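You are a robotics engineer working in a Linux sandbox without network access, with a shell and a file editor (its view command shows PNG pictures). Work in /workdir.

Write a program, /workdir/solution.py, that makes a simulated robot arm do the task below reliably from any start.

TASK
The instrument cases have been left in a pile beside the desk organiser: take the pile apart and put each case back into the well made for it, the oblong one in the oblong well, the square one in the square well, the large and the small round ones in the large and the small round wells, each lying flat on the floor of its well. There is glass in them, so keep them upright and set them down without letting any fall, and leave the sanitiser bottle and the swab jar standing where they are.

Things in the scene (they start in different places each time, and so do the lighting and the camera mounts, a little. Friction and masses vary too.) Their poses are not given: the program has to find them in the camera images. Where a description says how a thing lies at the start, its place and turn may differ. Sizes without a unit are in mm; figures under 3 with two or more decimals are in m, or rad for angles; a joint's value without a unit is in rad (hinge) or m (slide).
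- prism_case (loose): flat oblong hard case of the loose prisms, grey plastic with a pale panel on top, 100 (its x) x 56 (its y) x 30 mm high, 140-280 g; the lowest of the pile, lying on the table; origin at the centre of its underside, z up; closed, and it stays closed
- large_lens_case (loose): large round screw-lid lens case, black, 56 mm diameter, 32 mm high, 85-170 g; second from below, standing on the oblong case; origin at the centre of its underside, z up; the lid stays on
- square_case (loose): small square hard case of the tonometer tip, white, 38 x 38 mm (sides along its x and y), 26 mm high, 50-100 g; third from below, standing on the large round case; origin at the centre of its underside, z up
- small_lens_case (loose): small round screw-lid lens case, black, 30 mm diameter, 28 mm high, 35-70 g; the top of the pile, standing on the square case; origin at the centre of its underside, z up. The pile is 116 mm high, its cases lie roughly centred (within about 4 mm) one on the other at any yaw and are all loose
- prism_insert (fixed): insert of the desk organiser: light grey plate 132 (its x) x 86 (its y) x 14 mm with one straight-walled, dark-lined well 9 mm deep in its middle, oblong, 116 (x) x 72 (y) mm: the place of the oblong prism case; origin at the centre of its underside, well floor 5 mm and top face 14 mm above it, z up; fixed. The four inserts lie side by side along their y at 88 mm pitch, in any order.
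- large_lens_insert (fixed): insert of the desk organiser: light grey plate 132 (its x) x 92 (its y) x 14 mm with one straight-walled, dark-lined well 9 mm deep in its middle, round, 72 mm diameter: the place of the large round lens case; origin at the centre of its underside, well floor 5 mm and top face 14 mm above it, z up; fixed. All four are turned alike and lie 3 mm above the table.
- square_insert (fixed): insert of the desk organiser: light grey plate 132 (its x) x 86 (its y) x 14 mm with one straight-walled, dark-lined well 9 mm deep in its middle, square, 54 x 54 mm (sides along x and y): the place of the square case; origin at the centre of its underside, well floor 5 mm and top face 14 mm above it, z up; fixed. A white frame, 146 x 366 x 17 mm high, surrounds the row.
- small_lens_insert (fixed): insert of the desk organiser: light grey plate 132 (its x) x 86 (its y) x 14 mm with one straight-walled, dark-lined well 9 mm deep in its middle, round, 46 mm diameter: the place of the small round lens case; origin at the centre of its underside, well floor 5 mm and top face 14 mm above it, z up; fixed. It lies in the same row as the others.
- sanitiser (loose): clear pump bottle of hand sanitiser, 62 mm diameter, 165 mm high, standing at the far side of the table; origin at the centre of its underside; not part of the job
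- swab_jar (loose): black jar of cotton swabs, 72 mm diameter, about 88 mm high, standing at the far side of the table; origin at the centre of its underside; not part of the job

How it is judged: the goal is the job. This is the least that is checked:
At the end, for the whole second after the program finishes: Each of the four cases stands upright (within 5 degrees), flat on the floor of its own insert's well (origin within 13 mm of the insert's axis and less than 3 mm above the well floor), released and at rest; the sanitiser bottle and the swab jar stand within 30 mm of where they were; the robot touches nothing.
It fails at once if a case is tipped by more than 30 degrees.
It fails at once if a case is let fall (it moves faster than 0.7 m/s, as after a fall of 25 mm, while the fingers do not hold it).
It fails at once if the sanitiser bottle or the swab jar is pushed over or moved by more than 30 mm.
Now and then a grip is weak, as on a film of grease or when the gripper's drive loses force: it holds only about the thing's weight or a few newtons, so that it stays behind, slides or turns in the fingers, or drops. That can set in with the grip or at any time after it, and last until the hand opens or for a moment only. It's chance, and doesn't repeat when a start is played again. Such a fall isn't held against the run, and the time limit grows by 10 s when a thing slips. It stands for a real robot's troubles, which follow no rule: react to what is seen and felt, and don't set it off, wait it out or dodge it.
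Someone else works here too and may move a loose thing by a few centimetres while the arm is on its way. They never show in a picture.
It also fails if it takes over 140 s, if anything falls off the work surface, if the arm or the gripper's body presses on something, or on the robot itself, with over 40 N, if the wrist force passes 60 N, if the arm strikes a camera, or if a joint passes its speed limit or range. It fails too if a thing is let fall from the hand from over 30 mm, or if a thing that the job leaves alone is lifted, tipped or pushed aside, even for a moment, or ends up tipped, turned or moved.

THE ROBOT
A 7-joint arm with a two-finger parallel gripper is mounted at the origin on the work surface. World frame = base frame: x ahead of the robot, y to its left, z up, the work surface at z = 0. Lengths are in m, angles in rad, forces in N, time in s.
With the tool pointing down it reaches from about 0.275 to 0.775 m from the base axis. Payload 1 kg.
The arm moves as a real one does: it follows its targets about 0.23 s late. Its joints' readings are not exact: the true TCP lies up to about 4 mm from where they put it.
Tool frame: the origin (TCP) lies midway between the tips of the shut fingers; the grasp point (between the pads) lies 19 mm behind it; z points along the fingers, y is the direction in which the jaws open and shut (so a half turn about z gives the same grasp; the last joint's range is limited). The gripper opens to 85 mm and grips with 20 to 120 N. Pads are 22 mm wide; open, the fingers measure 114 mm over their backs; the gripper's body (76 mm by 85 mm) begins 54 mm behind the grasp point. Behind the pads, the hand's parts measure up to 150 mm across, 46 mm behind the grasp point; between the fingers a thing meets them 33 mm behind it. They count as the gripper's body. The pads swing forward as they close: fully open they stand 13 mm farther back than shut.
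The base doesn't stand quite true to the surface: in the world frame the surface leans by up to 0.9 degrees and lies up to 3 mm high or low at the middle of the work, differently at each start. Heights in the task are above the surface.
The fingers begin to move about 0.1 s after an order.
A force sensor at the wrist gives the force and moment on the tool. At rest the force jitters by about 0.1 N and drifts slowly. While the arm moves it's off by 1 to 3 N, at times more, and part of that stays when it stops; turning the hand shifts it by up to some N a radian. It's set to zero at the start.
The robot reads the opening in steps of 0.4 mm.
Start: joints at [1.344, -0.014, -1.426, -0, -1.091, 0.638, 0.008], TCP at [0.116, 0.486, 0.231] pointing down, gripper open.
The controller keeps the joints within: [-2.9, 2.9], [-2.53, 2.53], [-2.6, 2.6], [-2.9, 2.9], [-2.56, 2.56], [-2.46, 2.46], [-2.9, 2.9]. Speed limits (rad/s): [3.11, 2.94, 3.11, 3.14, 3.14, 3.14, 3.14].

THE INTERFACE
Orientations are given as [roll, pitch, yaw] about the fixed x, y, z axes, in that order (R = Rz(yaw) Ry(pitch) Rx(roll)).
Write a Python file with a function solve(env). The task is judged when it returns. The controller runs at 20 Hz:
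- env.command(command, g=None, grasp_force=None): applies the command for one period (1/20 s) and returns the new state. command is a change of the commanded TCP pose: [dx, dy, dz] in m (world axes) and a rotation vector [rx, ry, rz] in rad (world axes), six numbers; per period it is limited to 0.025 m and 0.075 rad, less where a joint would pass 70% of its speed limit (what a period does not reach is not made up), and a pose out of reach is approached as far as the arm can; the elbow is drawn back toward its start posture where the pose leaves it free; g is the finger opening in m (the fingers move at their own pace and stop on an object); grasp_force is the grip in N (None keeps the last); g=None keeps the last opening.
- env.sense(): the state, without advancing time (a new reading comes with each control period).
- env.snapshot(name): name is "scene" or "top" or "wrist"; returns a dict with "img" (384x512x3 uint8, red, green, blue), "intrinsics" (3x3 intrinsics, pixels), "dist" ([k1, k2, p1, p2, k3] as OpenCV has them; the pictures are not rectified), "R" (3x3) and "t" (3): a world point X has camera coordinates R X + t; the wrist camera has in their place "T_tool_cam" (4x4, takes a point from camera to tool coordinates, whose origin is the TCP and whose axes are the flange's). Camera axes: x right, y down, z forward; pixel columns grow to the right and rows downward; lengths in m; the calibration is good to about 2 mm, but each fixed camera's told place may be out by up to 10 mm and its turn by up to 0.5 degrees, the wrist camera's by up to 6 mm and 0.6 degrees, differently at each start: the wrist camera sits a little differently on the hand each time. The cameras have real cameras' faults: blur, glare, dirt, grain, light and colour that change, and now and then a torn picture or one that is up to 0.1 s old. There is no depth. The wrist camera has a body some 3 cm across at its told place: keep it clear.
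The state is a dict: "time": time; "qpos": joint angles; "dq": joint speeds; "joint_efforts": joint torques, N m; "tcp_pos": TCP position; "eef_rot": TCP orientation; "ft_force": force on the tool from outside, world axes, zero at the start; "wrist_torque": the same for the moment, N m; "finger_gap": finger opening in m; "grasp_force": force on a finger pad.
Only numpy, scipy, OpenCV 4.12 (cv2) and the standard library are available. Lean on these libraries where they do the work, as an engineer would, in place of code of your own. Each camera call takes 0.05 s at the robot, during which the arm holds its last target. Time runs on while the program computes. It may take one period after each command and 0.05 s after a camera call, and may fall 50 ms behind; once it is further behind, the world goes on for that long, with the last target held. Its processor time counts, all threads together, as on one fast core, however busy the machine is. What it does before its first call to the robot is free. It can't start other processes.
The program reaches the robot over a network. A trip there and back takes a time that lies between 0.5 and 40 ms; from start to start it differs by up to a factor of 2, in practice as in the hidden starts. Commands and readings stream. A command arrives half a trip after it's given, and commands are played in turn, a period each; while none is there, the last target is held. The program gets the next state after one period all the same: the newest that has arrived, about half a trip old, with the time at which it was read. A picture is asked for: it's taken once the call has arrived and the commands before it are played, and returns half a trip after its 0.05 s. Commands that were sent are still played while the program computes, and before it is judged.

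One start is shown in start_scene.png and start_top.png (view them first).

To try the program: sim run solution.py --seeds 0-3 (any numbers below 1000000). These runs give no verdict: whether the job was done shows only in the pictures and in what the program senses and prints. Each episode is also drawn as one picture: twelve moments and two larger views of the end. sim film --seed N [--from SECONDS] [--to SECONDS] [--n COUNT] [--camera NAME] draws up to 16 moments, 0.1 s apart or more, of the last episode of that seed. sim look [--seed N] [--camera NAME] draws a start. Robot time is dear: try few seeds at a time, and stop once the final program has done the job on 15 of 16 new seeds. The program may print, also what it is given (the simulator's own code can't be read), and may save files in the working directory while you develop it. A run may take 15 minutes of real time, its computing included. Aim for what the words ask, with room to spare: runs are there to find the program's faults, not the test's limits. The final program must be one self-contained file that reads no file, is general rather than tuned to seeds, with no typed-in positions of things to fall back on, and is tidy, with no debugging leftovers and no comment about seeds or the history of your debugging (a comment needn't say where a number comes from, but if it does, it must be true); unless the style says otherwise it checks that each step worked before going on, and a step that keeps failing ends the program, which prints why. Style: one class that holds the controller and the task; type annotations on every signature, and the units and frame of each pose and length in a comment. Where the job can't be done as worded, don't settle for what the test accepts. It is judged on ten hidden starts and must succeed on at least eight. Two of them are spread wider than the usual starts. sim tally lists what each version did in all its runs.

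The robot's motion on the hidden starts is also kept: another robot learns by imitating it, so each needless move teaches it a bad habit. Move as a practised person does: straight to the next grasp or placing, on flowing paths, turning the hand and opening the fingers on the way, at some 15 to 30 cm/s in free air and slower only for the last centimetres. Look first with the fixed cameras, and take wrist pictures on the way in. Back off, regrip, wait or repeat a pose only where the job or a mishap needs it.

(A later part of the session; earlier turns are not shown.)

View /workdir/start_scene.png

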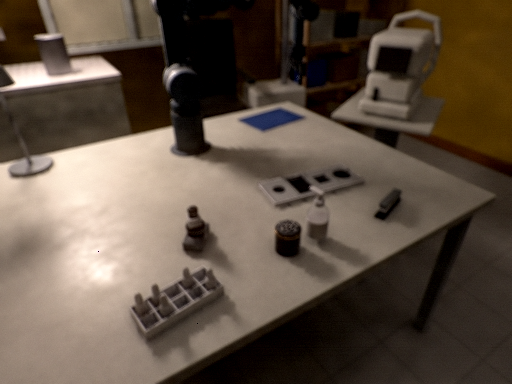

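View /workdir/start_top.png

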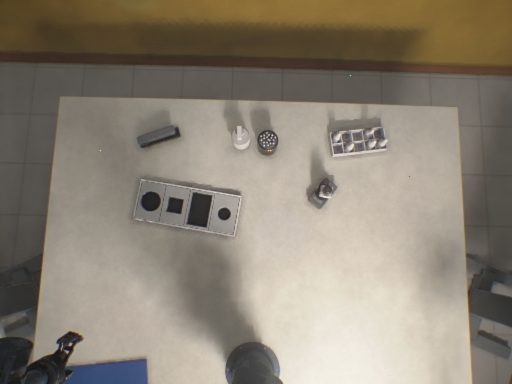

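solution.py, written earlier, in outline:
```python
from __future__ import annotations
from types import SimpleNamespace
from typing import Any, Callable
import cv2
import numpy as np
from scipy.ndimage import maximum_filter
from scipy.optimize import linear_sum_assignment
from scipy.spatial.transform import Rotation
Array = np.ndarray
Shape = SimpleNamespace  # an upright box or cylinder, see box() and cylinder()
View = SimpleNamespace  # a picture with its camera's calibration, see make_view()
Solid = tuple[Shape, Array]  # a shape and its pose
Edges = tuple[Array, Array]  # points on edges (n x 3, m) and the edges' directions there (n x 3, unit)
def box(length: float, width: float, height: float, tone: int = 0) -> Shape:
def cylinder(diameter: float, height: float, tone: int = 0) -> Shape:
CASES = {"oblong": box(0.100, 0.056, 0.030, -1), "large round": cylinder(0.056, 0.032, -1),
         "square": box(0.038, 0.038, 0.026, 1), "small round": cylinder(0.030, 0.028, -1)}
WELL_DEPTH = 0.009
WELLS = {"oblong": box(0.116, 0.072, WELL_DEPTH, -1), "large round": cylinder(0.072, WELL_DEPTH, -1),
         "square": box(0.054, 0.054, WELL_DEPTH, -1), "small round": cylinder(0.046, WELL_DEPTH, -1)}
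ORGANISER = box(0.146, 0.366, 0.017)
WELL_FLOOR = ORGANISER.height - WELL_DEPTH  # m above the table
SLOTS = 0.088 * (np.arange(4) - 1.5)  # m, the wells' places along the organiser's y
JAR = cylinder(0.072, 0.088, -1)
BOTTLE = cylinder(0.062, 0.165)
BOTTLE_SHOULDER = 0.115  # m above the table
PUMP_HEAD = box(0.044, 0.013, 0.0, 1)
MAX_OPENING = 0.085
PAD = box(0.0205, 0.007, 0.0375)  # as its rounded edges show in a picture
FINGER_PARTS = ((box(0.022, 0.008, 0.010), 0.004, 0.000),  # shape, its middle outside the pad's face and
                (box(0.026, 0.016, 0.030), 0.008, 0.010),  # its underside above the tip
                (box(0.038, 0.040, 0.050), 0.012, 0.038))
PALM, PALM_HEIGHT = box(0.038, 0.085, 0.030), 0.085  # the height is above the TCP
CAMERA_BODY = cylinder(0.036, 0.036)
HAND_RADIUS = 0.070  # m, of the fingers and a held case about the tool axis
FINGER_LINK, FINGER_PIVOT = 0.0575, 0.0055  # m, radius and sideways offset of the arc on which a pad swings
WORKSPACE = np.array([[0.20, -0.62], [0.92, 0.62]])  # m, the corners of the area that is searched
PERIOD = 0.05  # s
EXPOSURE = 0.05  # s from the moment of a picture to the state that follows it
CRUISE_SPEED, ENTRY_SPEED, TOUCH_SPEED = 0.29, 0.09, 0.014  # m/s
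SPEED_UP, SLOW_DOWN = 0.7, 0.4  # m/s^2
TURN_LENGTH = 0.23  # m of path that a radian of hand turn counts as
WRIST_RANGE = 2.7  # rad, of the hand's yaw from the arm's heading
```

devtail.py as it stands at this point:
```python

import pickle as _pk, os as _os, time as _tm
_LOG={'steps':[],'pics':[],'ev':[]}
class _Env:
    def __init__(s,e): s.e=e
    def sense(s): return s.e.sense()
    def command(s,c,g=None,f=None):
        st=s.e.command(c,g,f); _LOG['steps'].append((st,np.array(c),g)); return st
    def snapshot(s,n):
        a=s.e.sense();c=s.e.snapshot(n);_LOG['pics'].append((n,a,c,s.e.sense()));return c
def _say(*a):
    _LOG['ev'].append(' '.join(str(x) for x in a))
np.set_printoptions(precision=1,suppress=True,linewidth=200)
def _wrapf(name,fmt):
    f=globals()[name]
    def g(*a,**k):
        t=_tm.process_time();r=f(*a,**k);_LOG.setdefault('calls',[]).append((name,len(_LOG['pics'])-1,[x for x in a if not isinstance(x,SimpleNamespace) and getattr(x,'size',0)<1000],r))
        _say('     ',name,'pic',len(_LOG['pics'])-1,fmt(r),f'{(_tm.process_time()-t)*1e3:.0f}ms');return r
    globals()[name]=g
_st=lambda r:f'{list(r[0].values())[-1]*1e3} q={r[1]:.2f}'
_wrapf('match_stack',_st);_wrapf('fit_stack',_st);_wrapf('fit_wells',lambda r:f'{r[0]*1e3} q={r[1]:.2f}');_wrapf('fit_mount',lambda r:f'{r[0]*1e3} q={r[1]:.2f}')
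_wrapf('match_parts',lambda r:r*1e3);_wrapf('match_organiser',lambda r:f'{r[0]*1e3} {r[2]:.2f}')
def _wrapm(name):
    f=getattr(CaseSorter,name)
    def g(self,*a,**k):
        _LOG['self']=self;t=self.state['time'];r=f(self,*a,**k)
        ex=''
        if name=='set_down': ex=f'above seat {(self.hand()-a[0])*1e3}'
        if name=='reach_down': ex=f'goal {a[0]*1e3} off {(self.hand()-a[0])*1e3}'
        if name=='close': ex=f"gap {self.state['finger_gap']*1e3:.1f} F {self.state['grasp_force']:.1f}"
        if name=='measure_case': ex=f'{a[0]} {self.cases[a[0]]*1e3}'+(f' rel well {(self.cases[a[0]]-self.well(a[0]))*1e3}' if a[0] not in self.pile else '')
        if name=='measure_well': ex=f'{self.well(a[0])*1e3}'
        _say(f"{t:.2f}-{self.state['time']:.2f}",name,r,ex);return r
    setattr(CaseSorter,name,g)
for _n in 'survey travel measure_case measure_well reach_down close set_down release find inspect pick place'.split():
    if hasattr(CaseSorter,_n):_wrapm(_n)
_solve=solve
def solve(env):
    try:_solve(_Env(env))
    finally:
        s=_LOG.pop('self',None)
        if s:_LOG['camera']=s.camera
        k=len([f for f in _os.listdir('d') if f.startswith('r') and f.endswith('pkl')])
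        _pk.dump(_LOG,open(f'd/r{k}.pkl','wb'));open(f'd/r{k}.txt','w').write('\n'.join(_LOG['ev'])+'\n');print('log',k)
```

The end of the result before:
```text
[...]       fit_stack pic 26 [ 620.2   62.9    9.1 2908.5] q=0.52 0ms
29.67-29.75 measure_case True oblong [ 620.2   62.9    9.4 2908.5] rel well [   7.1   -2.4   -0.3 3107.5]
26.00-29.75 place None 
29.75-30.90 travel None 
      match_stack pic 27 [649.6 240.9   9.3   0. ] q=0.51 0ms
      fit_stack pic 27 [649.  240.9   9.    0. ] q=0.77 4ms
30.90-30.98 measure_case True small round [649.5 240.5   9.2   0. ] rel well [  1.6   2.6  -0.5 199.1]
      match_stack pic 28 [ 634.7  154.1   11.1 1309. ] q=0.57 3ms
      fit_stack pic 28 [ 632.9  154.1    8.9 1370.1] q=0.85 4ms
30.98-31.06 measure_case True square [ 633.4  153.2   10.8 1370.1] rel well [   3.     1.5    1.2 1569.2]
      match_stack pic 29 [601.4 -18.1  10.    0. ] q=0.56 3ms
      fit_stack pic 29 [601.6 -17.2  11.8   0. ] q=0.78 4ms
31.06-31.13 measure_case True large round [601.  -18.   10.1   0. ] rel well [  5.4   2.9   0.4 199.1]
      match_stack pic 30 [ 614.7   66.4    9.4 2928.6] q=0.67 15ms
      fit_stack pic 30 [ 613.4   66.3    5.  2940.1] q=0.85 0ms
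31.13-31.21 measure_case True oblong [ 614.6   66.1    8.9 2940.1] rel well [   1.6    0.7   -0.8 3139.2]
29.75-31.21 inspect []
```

View /workdir/pics/film_22_0.png

```bash
cd /workdir; cat > ov.py <<'E'
import sys,pickle
from solution import *
k=sys.argv[1];L=pickle.load(open(f'd/r{k}.pkl','rb'))
sel=[int(x) for x in sys.argv[2].split(',')] if len(sys.argv)>2 else None
def getview(L,i):
    n,a,c,b=L['pics'][i]
    it=iter([a,b]);o=CaseSorter.__new__(CaseSorter);o.env=SimpleNamespace(sense=lambda:next(it),snapshot=lambda n:c);o.camera=L['camera'];return o.wrist_view()
ims=[];last=None
for name,i,args,r in L['calls']:
    if name not in('fit_stack','fit_wells') or L['pics'][i][0]!='wrist' or (sel and i not in sel):continue
    v=getview(L,i);img=L['pics'][i][2]['img'][...,::-1]
    if name=='fit_stack':
        S=[(CASES[n],p) for n,p in r[0].items()];pts=np.vstack([solid_edges(v,s,S[l+1:]+v.gripper)[0] for l,s in enumerate(S)]);cen=S[-1][1][:3]+[0,0,.01];z=2.5
    else:
        if not sel: continue
        d=r[0]-args[1];pts=np.vstack([solid_edges(v,(s,p+d),args[2],True)[0] for s,p in args[0]]);cen=r[0][:3];z=1.25
    u=project(v,cen[None])[0];M=np.array([[z,0,160-z*u[0]],[0,z,160-z*u[1]]]);im=cv2.warpAffine(img,M,(320,320),flags=cv2.INTER_CUBIC)
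    if len(pts):
      for q in project(v,pts):cv2.circle(im,tuple(np.rint(M@[*q,1]).astype(int)),0,(0,0,255),-1)
    cv2.putText(im,f'{i} q{r[1]:.2f}',(3,15),0,.5,(0,160,0),2);ims.append(im)
while len(ims)%5:ims.append(ims[0]*0)
cv2.imwrite('d/w.png',np.vstack([np.hstack(ims[i:i+5]) for i in range(0,len(ims),5)]))
E
python3 ov.py 0
python3 - <<'E'
import pickle,numpy as np
np.set_printoptions(precision=1,suppress=True,linewidth=200)
L=pickle.load(open('/workdir/d/r0.pkl','rb'))
for s,c,g in L['steps']:
    if 5<s['time']<6.3 or 7.8<s['time']<10 or 28.9<s['time']<30:print(f"{s['time']:.2f}",s['tcp_pos']*1e3,c[:3]*1e3,s['ft_force'],round(s['finger_gap']*1e3,1),round(s['grasp_force'],1))
E
```

View /workdir/d/w.png

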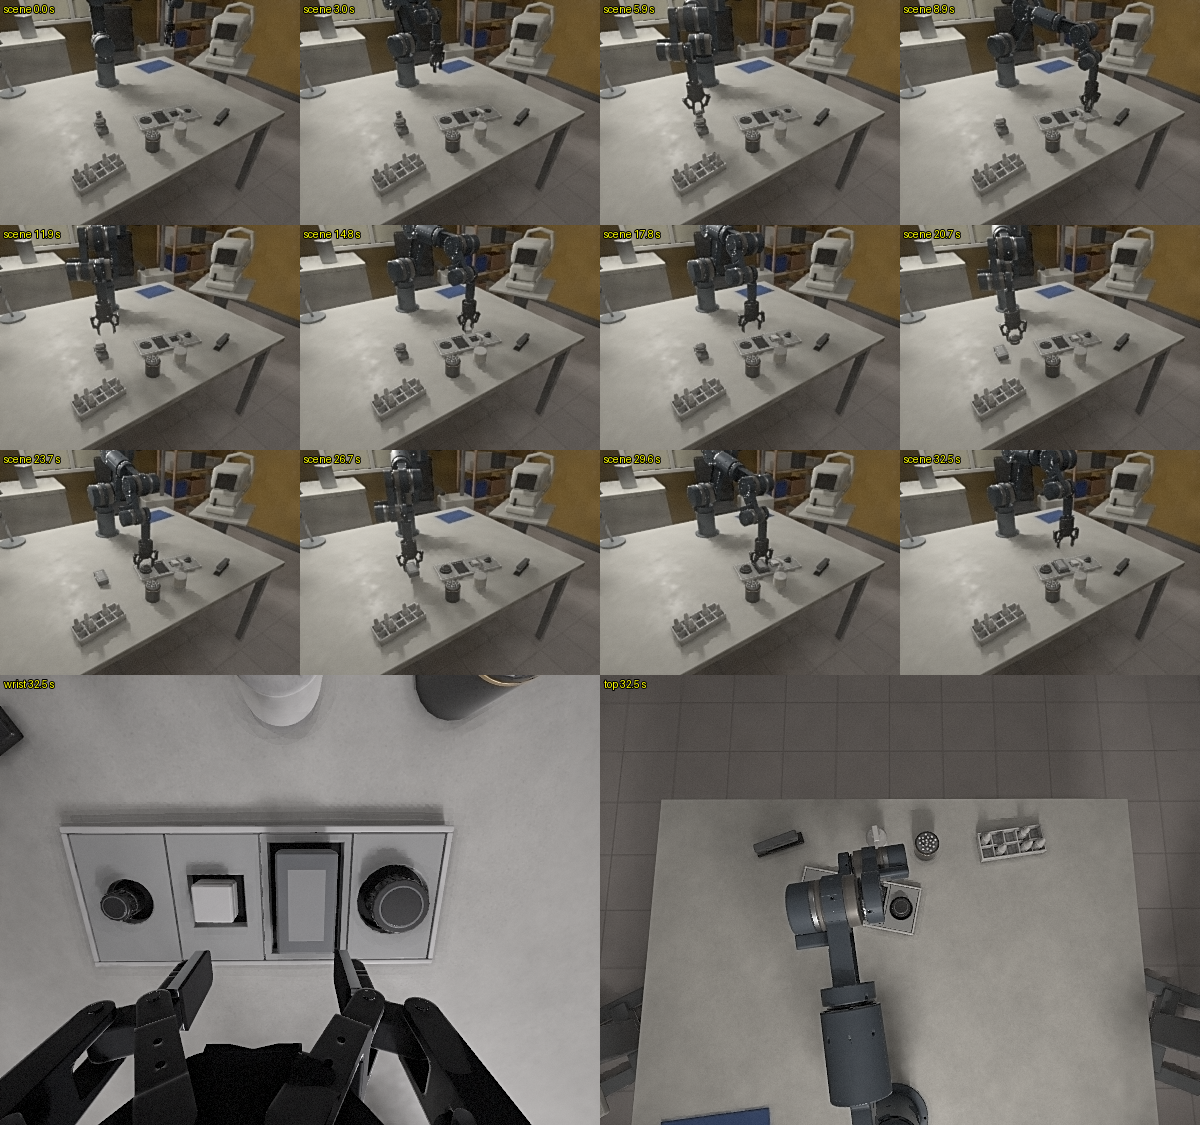

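```text
5.02 [ 527.2 -251.1  108.8] [-0. -0.  0.] [ 5.9 -8.   0. ] 54.0 0.0
5.07 [ 526.7 -251.1  105.3] [-0. -0.  0.] [ 5.6 -8.  -0.6] 54.0 0.0
5.12 [ 526.  -251.   102.4] [-0. -0.  0.] [ 5.  -7.6 -0.4] 54.0 0.0
5.17 [ 525.6 -250.9  100.4] [-0. -0.  0.] [ 5.1 -8.2 -0.5] 54.0 0.0
5.22 [ 525.5 -251.    99.2] [0. 0. 0.] [ 5.5 -7.9  0. ] 54.0 0.0
5.27 [ 525.6 -251.1   98.6] [0. 0. 0.] [ 5.6 -7.9 -0. ] 54.0 0.0
5.32 [ 525.7 -251.3   98.3] [0. 0. 0.] [ 5.5 -7.7 -0.3] 51.8 0.0
5.37 [ 525.9 -251.4   98.2] [0. 0. 0.] [ 5.6 -7.6 -0. ] 44.6 0.0
5.42 [ 525.9 -251.5   98. ] [0. 0. 0.] [ 5.4 -7.5 -0.1] 37.1 0.0
5.47 [ 525.9 -251.5   97.9] [0. 0. 0.] [ 5.6 -5.2  5.6] 29.6 6.1
5.52 [ 526.1 -251.6   98. ] [0. 0. 0.] [ 4.1 -7.   8.9] 28.9 25.2
5.57 [ 526.1 -251.6   98. ] [0. 0. 0.] [ 4.1 -6.9 10. ] 28.9 25.3
5.62 [ 526.  -251.6   98. ] [0.  0.  1.7] [ 4.1 -6.8 10. ] 28.9 25.3
5.67 [ 526.  -251.6   98. ] [0.  0.  3.5] [ 4.1 -6.9 10. ] 28.9 25.3
5.72 [ 526.1 -251.6   98. ] [0.  0.  5.2] [ 4.1 -6.7  9.8] 28.9 25.3
5.77 [ 526.1 -251.6   98. ] [0.5 1.8 6.3] [ 4.1 -6.8  9.8] 28.9 25.3
5.82 [ 526.1 -251.6   98. ] [2.1 7.8 3.3] [ 4.2 -6.8  9.9] 28.9 25.3
5.87 [ 525.8 -251.5   98.1] [ 2.6 10.   2. ] [ 5.8 -8.  -0.8] 28.9 24.7
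5.92 [ 524.4 -250.5   98.9] [ 3.1 11.8  1.5] [ 5.4 -8.6 -1.2] 28.9 24.7
5.97 [ 523.7 -247.7  101.2] [ 3.6 13.5  1. ] [ 5.2 -8.7 -0.7] 28.9 24.7
6.02 [ 525.3 -242.9  105.1] [ 3.7 14.   0.7] [ 4.8 -8.6 -0.7] 28.9 24.7
6.07 [ 528.4 -235.7  109.5] [ 3.7 14.   0.4] [ 5.1 -8.2 -0.2] 28.9 24.7
6.12 [ 532.2 -226.3  113.6] [ 3.7 14.   0.1] [ 4.9 -8.1 -0.5] 28.9 24.7
6.17 [ 536.5 -215.6  117.1] [ 3.7 14.  -0.1] [ 4.8 -8.5  0.1] 28.9 24.7
6.22 [ 540.9 -204.   119.9] [ 3.7 14.  -0.2] [ 5.1 -9.2  0.1] 28.9 24.7
6.27 [ 545.3 -191.6  122. ] [ 3.7 14.  -0.3] [ 4.5 -8.5 -0.2] 28.9 24.7
7.84 [647.  216.4  77.7] [ 0.1  1.5 -5. ] [ 5.8 -7.2 -0.2] 28.9 24.7
7.97 [650.  234.2  67. ] [-1.3 -3.  -4.1] [ 5.6 -6.9 -0.4] 28.9 24.7
8.02 [650.2 238.4  62.4] [-0.8 -1.8 -3.5] [ 5.4 -7.3 -0.9] 28.9 24.7
8.07 [649.9 240.8  58.3] [-0.5 -1.1 -3. ] [ 5.4 -6.6 -0.7] 28.9 24.7
8.12 [649.4 241.7  55.2] [-0.3 -0.6 -2.5] [ 5.1 -7.2 -0.9] 28.9 24.7
8.17 [650.  242.1  53.3] [-0.2 -0.4 -2.1] [ 5.  -7.8 -0.3] 28.9 24.7
8.22 [651.2 242.6  51.6] [-0.1 -0.2 -1.8] [ 5.5 -7.4 -0. ] 28.9 24.7
8.27 [651.3 242.6  49.1] [-0.1 -0.1 -1.5] [ 5.8 -7.5 -0.2] 28.9 24.7
8.32 [650.5 242.3  46. ] [-0.  -0.1 -1.3] [ 5.4 -7.8 -0.3] 28.9 24.7
8.37 [649.5 241.9  42.8] [-0.  -0.1 -1.1] [ 5.2 -8.2 -0.8] 28.9 24.7
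8.42 [648.7 241.6  39.8] [-0.  -0.  -0.9] [ 5.2 -7.7 -0.5] 28.9 24.7
8.47 [648.2 241.4  37.2] [-0.  -0.  -0.8] [ 5.1 -7.8 -0.8] 28.9 24.7
8.52 [648.  241.3  35.2] [-0.  -0.  -0.7] [ 5.2 -7.4 -0.8] 28.9 24.7
8.57 [647.9 241.3  33.6] [-0.  -0.  -0.7] [ 5.6 -7.7 -0.9] 28.9 24.7
8.62 [647.9 241.3  32.4] [-0.  -0.  -0.7] [ 5.4 -8.1 -0.8] 28.9 24.7
8.67 [647.9 241.3  31.3] [-0.  -0.  -0.7] [ 5.4 -7.9 -0.8] 28.9 24.7
8.72 [648.  241.3  30.4] [-0.  -0.  -0.7] [ 5.5 -7.7 -0.3] 28.9 24.7
8.77 [648.  241.2  29.5] [-0.  -0.  -0.7] [ 5.7 -7.6 -0.7] 28.9 24.7
8.82 [648.  241.   28.7] [-0.  -0.  -0.7] [ 5.3 -7.5 -0.8] 28.9 24.7
8.87 [648.1 240.8  27.8] [-0.  -0.  -0.7] [ 5.3 -7.6 -0.7] 28.9 24.7
8.92 [648.1 240.6  27. ] [-0.  -0.  -0.7] [ 5.3 -7.7 -0.4] 28.9 24.7
8.97 [648.1 240.4  26.2] [-0.  -0.  -0.7] [ 5.2 -7.9 -0.3] 28.9 24.7
9.02 [648.1 240.3  25.5] [-0.  -0.  -0.7] [ 5.3 -7.7 -0.4] 28.9 24.7
9.07 [648.2 240.2  24.7] [-0.  -0.  -0.7] [ 5.2 -7.8 -0.6] 28.9 24.7
9.12 [648.2 240.2  24. ] [-0.  -0.  -0.7] [ 5.3 -7.8 -0.5] 28.9 24.7
9.17 [648.2 240.2  23.3] [-0.  -0.  -0.7] [ 5.5 -7.7 -0.5] 28.9 24.7
9.22 [648.2 240.1  22.5] [-0.  -0.  -0.7] [ 5.3 -7.9 -0.6] 28.9 24.7
9.27 [648.2 240.1  21.9] [-0.  -0.  -0.7] [ 3.8 -7.6  9.6] 28.9 25.7
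9.32 [648.2 240.2  21.9] [0.  0.  4.3] [ 1.8 -8.4 13.6] 28.9 25.9
9.37 [648.2 240.2  21.9] [0. 0. 0.] [ 2.  -8.4 13.8] 28.9 26.0
9.42 [648.2 240.2  21.9] [0. 0. 0.] [ 1.9 -8.4 13.8] 28.9 26.0
9.47 [648.2 240.1  21.6] [0. 0. 0.] [ 5.3 -7.8 -0.2] 31.5 0.0
9.52 [648.4 240.2  21.5] [0. 0. 0.] [ 5.5 -7.7 -0. ] 38.6 0.0
9.64 [648.4 240.2  21.5] [0.  0.  1.7] [ 5.6 -7.9  0. ] 42.8 0.0
9.69 [648.5 240.2  21.6] [0.  0.  3.5] [ 5.6 -7.6  0.2] 42.8 0.0
9.74 [648.5 240.3  21.6] [0.  0.  5.2] [ 5.3 -7.7  0.2] 42.8 0.0
9.79 [648.4 240.2  21.5] [0. 0. 7.] [ 5.4 -7.7  0.1] 42.8 0.0
9.84 [648.1 240.1  21.5] [0.  0.  8.7] [ 6.  -7.5  0.3] 42.8 0.0
9.89 [646.2 239.4  21.6] [-1.5 -6.2  7.6] [ 5.  -7.7 -1. ] 42.8 0.0
9.94 [644.3 238.6  24. ] [ -2.7 -10.8   5. ] [ 4.9 -7.2 -1.7] 42.8 0.0
9.99 [644.  237.8  29.3] [ -3.2 -12.9   4.4] [ 4.7 -6.3 -1.5] 42.8 0.0
28.92 [613.9  65.5  23.3] [ 0.  -0.  -0.7] [ 5.4 -7.7 -2.2] 55.5 27.9
28.97 [613.9  65.5  22.5] [ 0.  -0.  -0.7] [ 5.7 -7.4 -1.9] 55.5 27.9
29.02 [613.8  65.5  21.8] [ 0.  -0.  -0.7] [ 5.6 -7.5 -1.8] 55.5 27.9
29.07 [613.8  65.5  21. ] [ 0.  -0.  -0.7] [ 5.5 -7.7 -2. ] 55.5 27.9
29.12 [613.8  65.5  20.3] [ 0.  -0.  -0.7] [ 5.7 -7.6 -2.1] 55.5 27.9
29.17 [613.8  65.5  19.6] [ 0.  -0.  -0.7] [ 5.6 -7.8 -2.2] 55.5 27.9
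29.22 [613.8  65.5  18.9] [ 0.  -0.  -0.7] [ 5.6 -7.8 -2.3] 55.5 27.9
29.27 [613.8  65.5  18.2] [ 0.  -0.  -0.7] [ 5.5 -7.7 -2.1] 55.5 27.9
29.32 [613.8  65.5  17.5] [ 0.  -0.  -0.7] [ 5.4 -7.6 -1.9] 55.5 27.9
29.37 [613.8  65.5  16.8] [ 0.  -0.  -0.7] [ 5.4 -7.7 -1.8] 55.5 27.9
29.42 [613.8  65.5  16.7] [ 0.  -0.  -0.7] [ 1.6 -7.8 15.8] 55.5 29.8
29.47 [613.8  65.6  16.6] [0.  0.  4.7] [ 0.5 -8.  17.3] 55.5 29.9
29.52 [613.8  65.5  16.6] [0. 0. 0.] [ 0.3 -8.  17.2] 55.5 29.9
29.57 [613.8  65.6  16.6] [0. 0. 0.] [ 0.3 -8.2 17.1] 55.5 29.9
29.62 [613.9  65.6  16.4] [0. 0. 0.] [ 4.6 -7.3 -1.4] 57.8 0.0
29.67 [614.2  65.6  16.3] [0. 0. 0.] [ 5.4 -7.6 -0.6] 64.9 0.0
29.80 [614.3  65.6  16.3] [0.  0.  1.7] [ 5.4 -7.5  0.1] 69.4 0.0
29.85 [614.3  65.6  16.3] [0.  0.  3.5] [ 5.6 -7.4 -0.1] 69.4 0.0
29.90 [614.3  65.6  16.3] [0.  0.  5.2] [ 5.4 -7.5 -0.1] 69.4 0.0
29.95 [614.3  65.6  16.3] [0. 0. 7.] [ 5.5 -7.6 -0.1] 69.4 0.0
```

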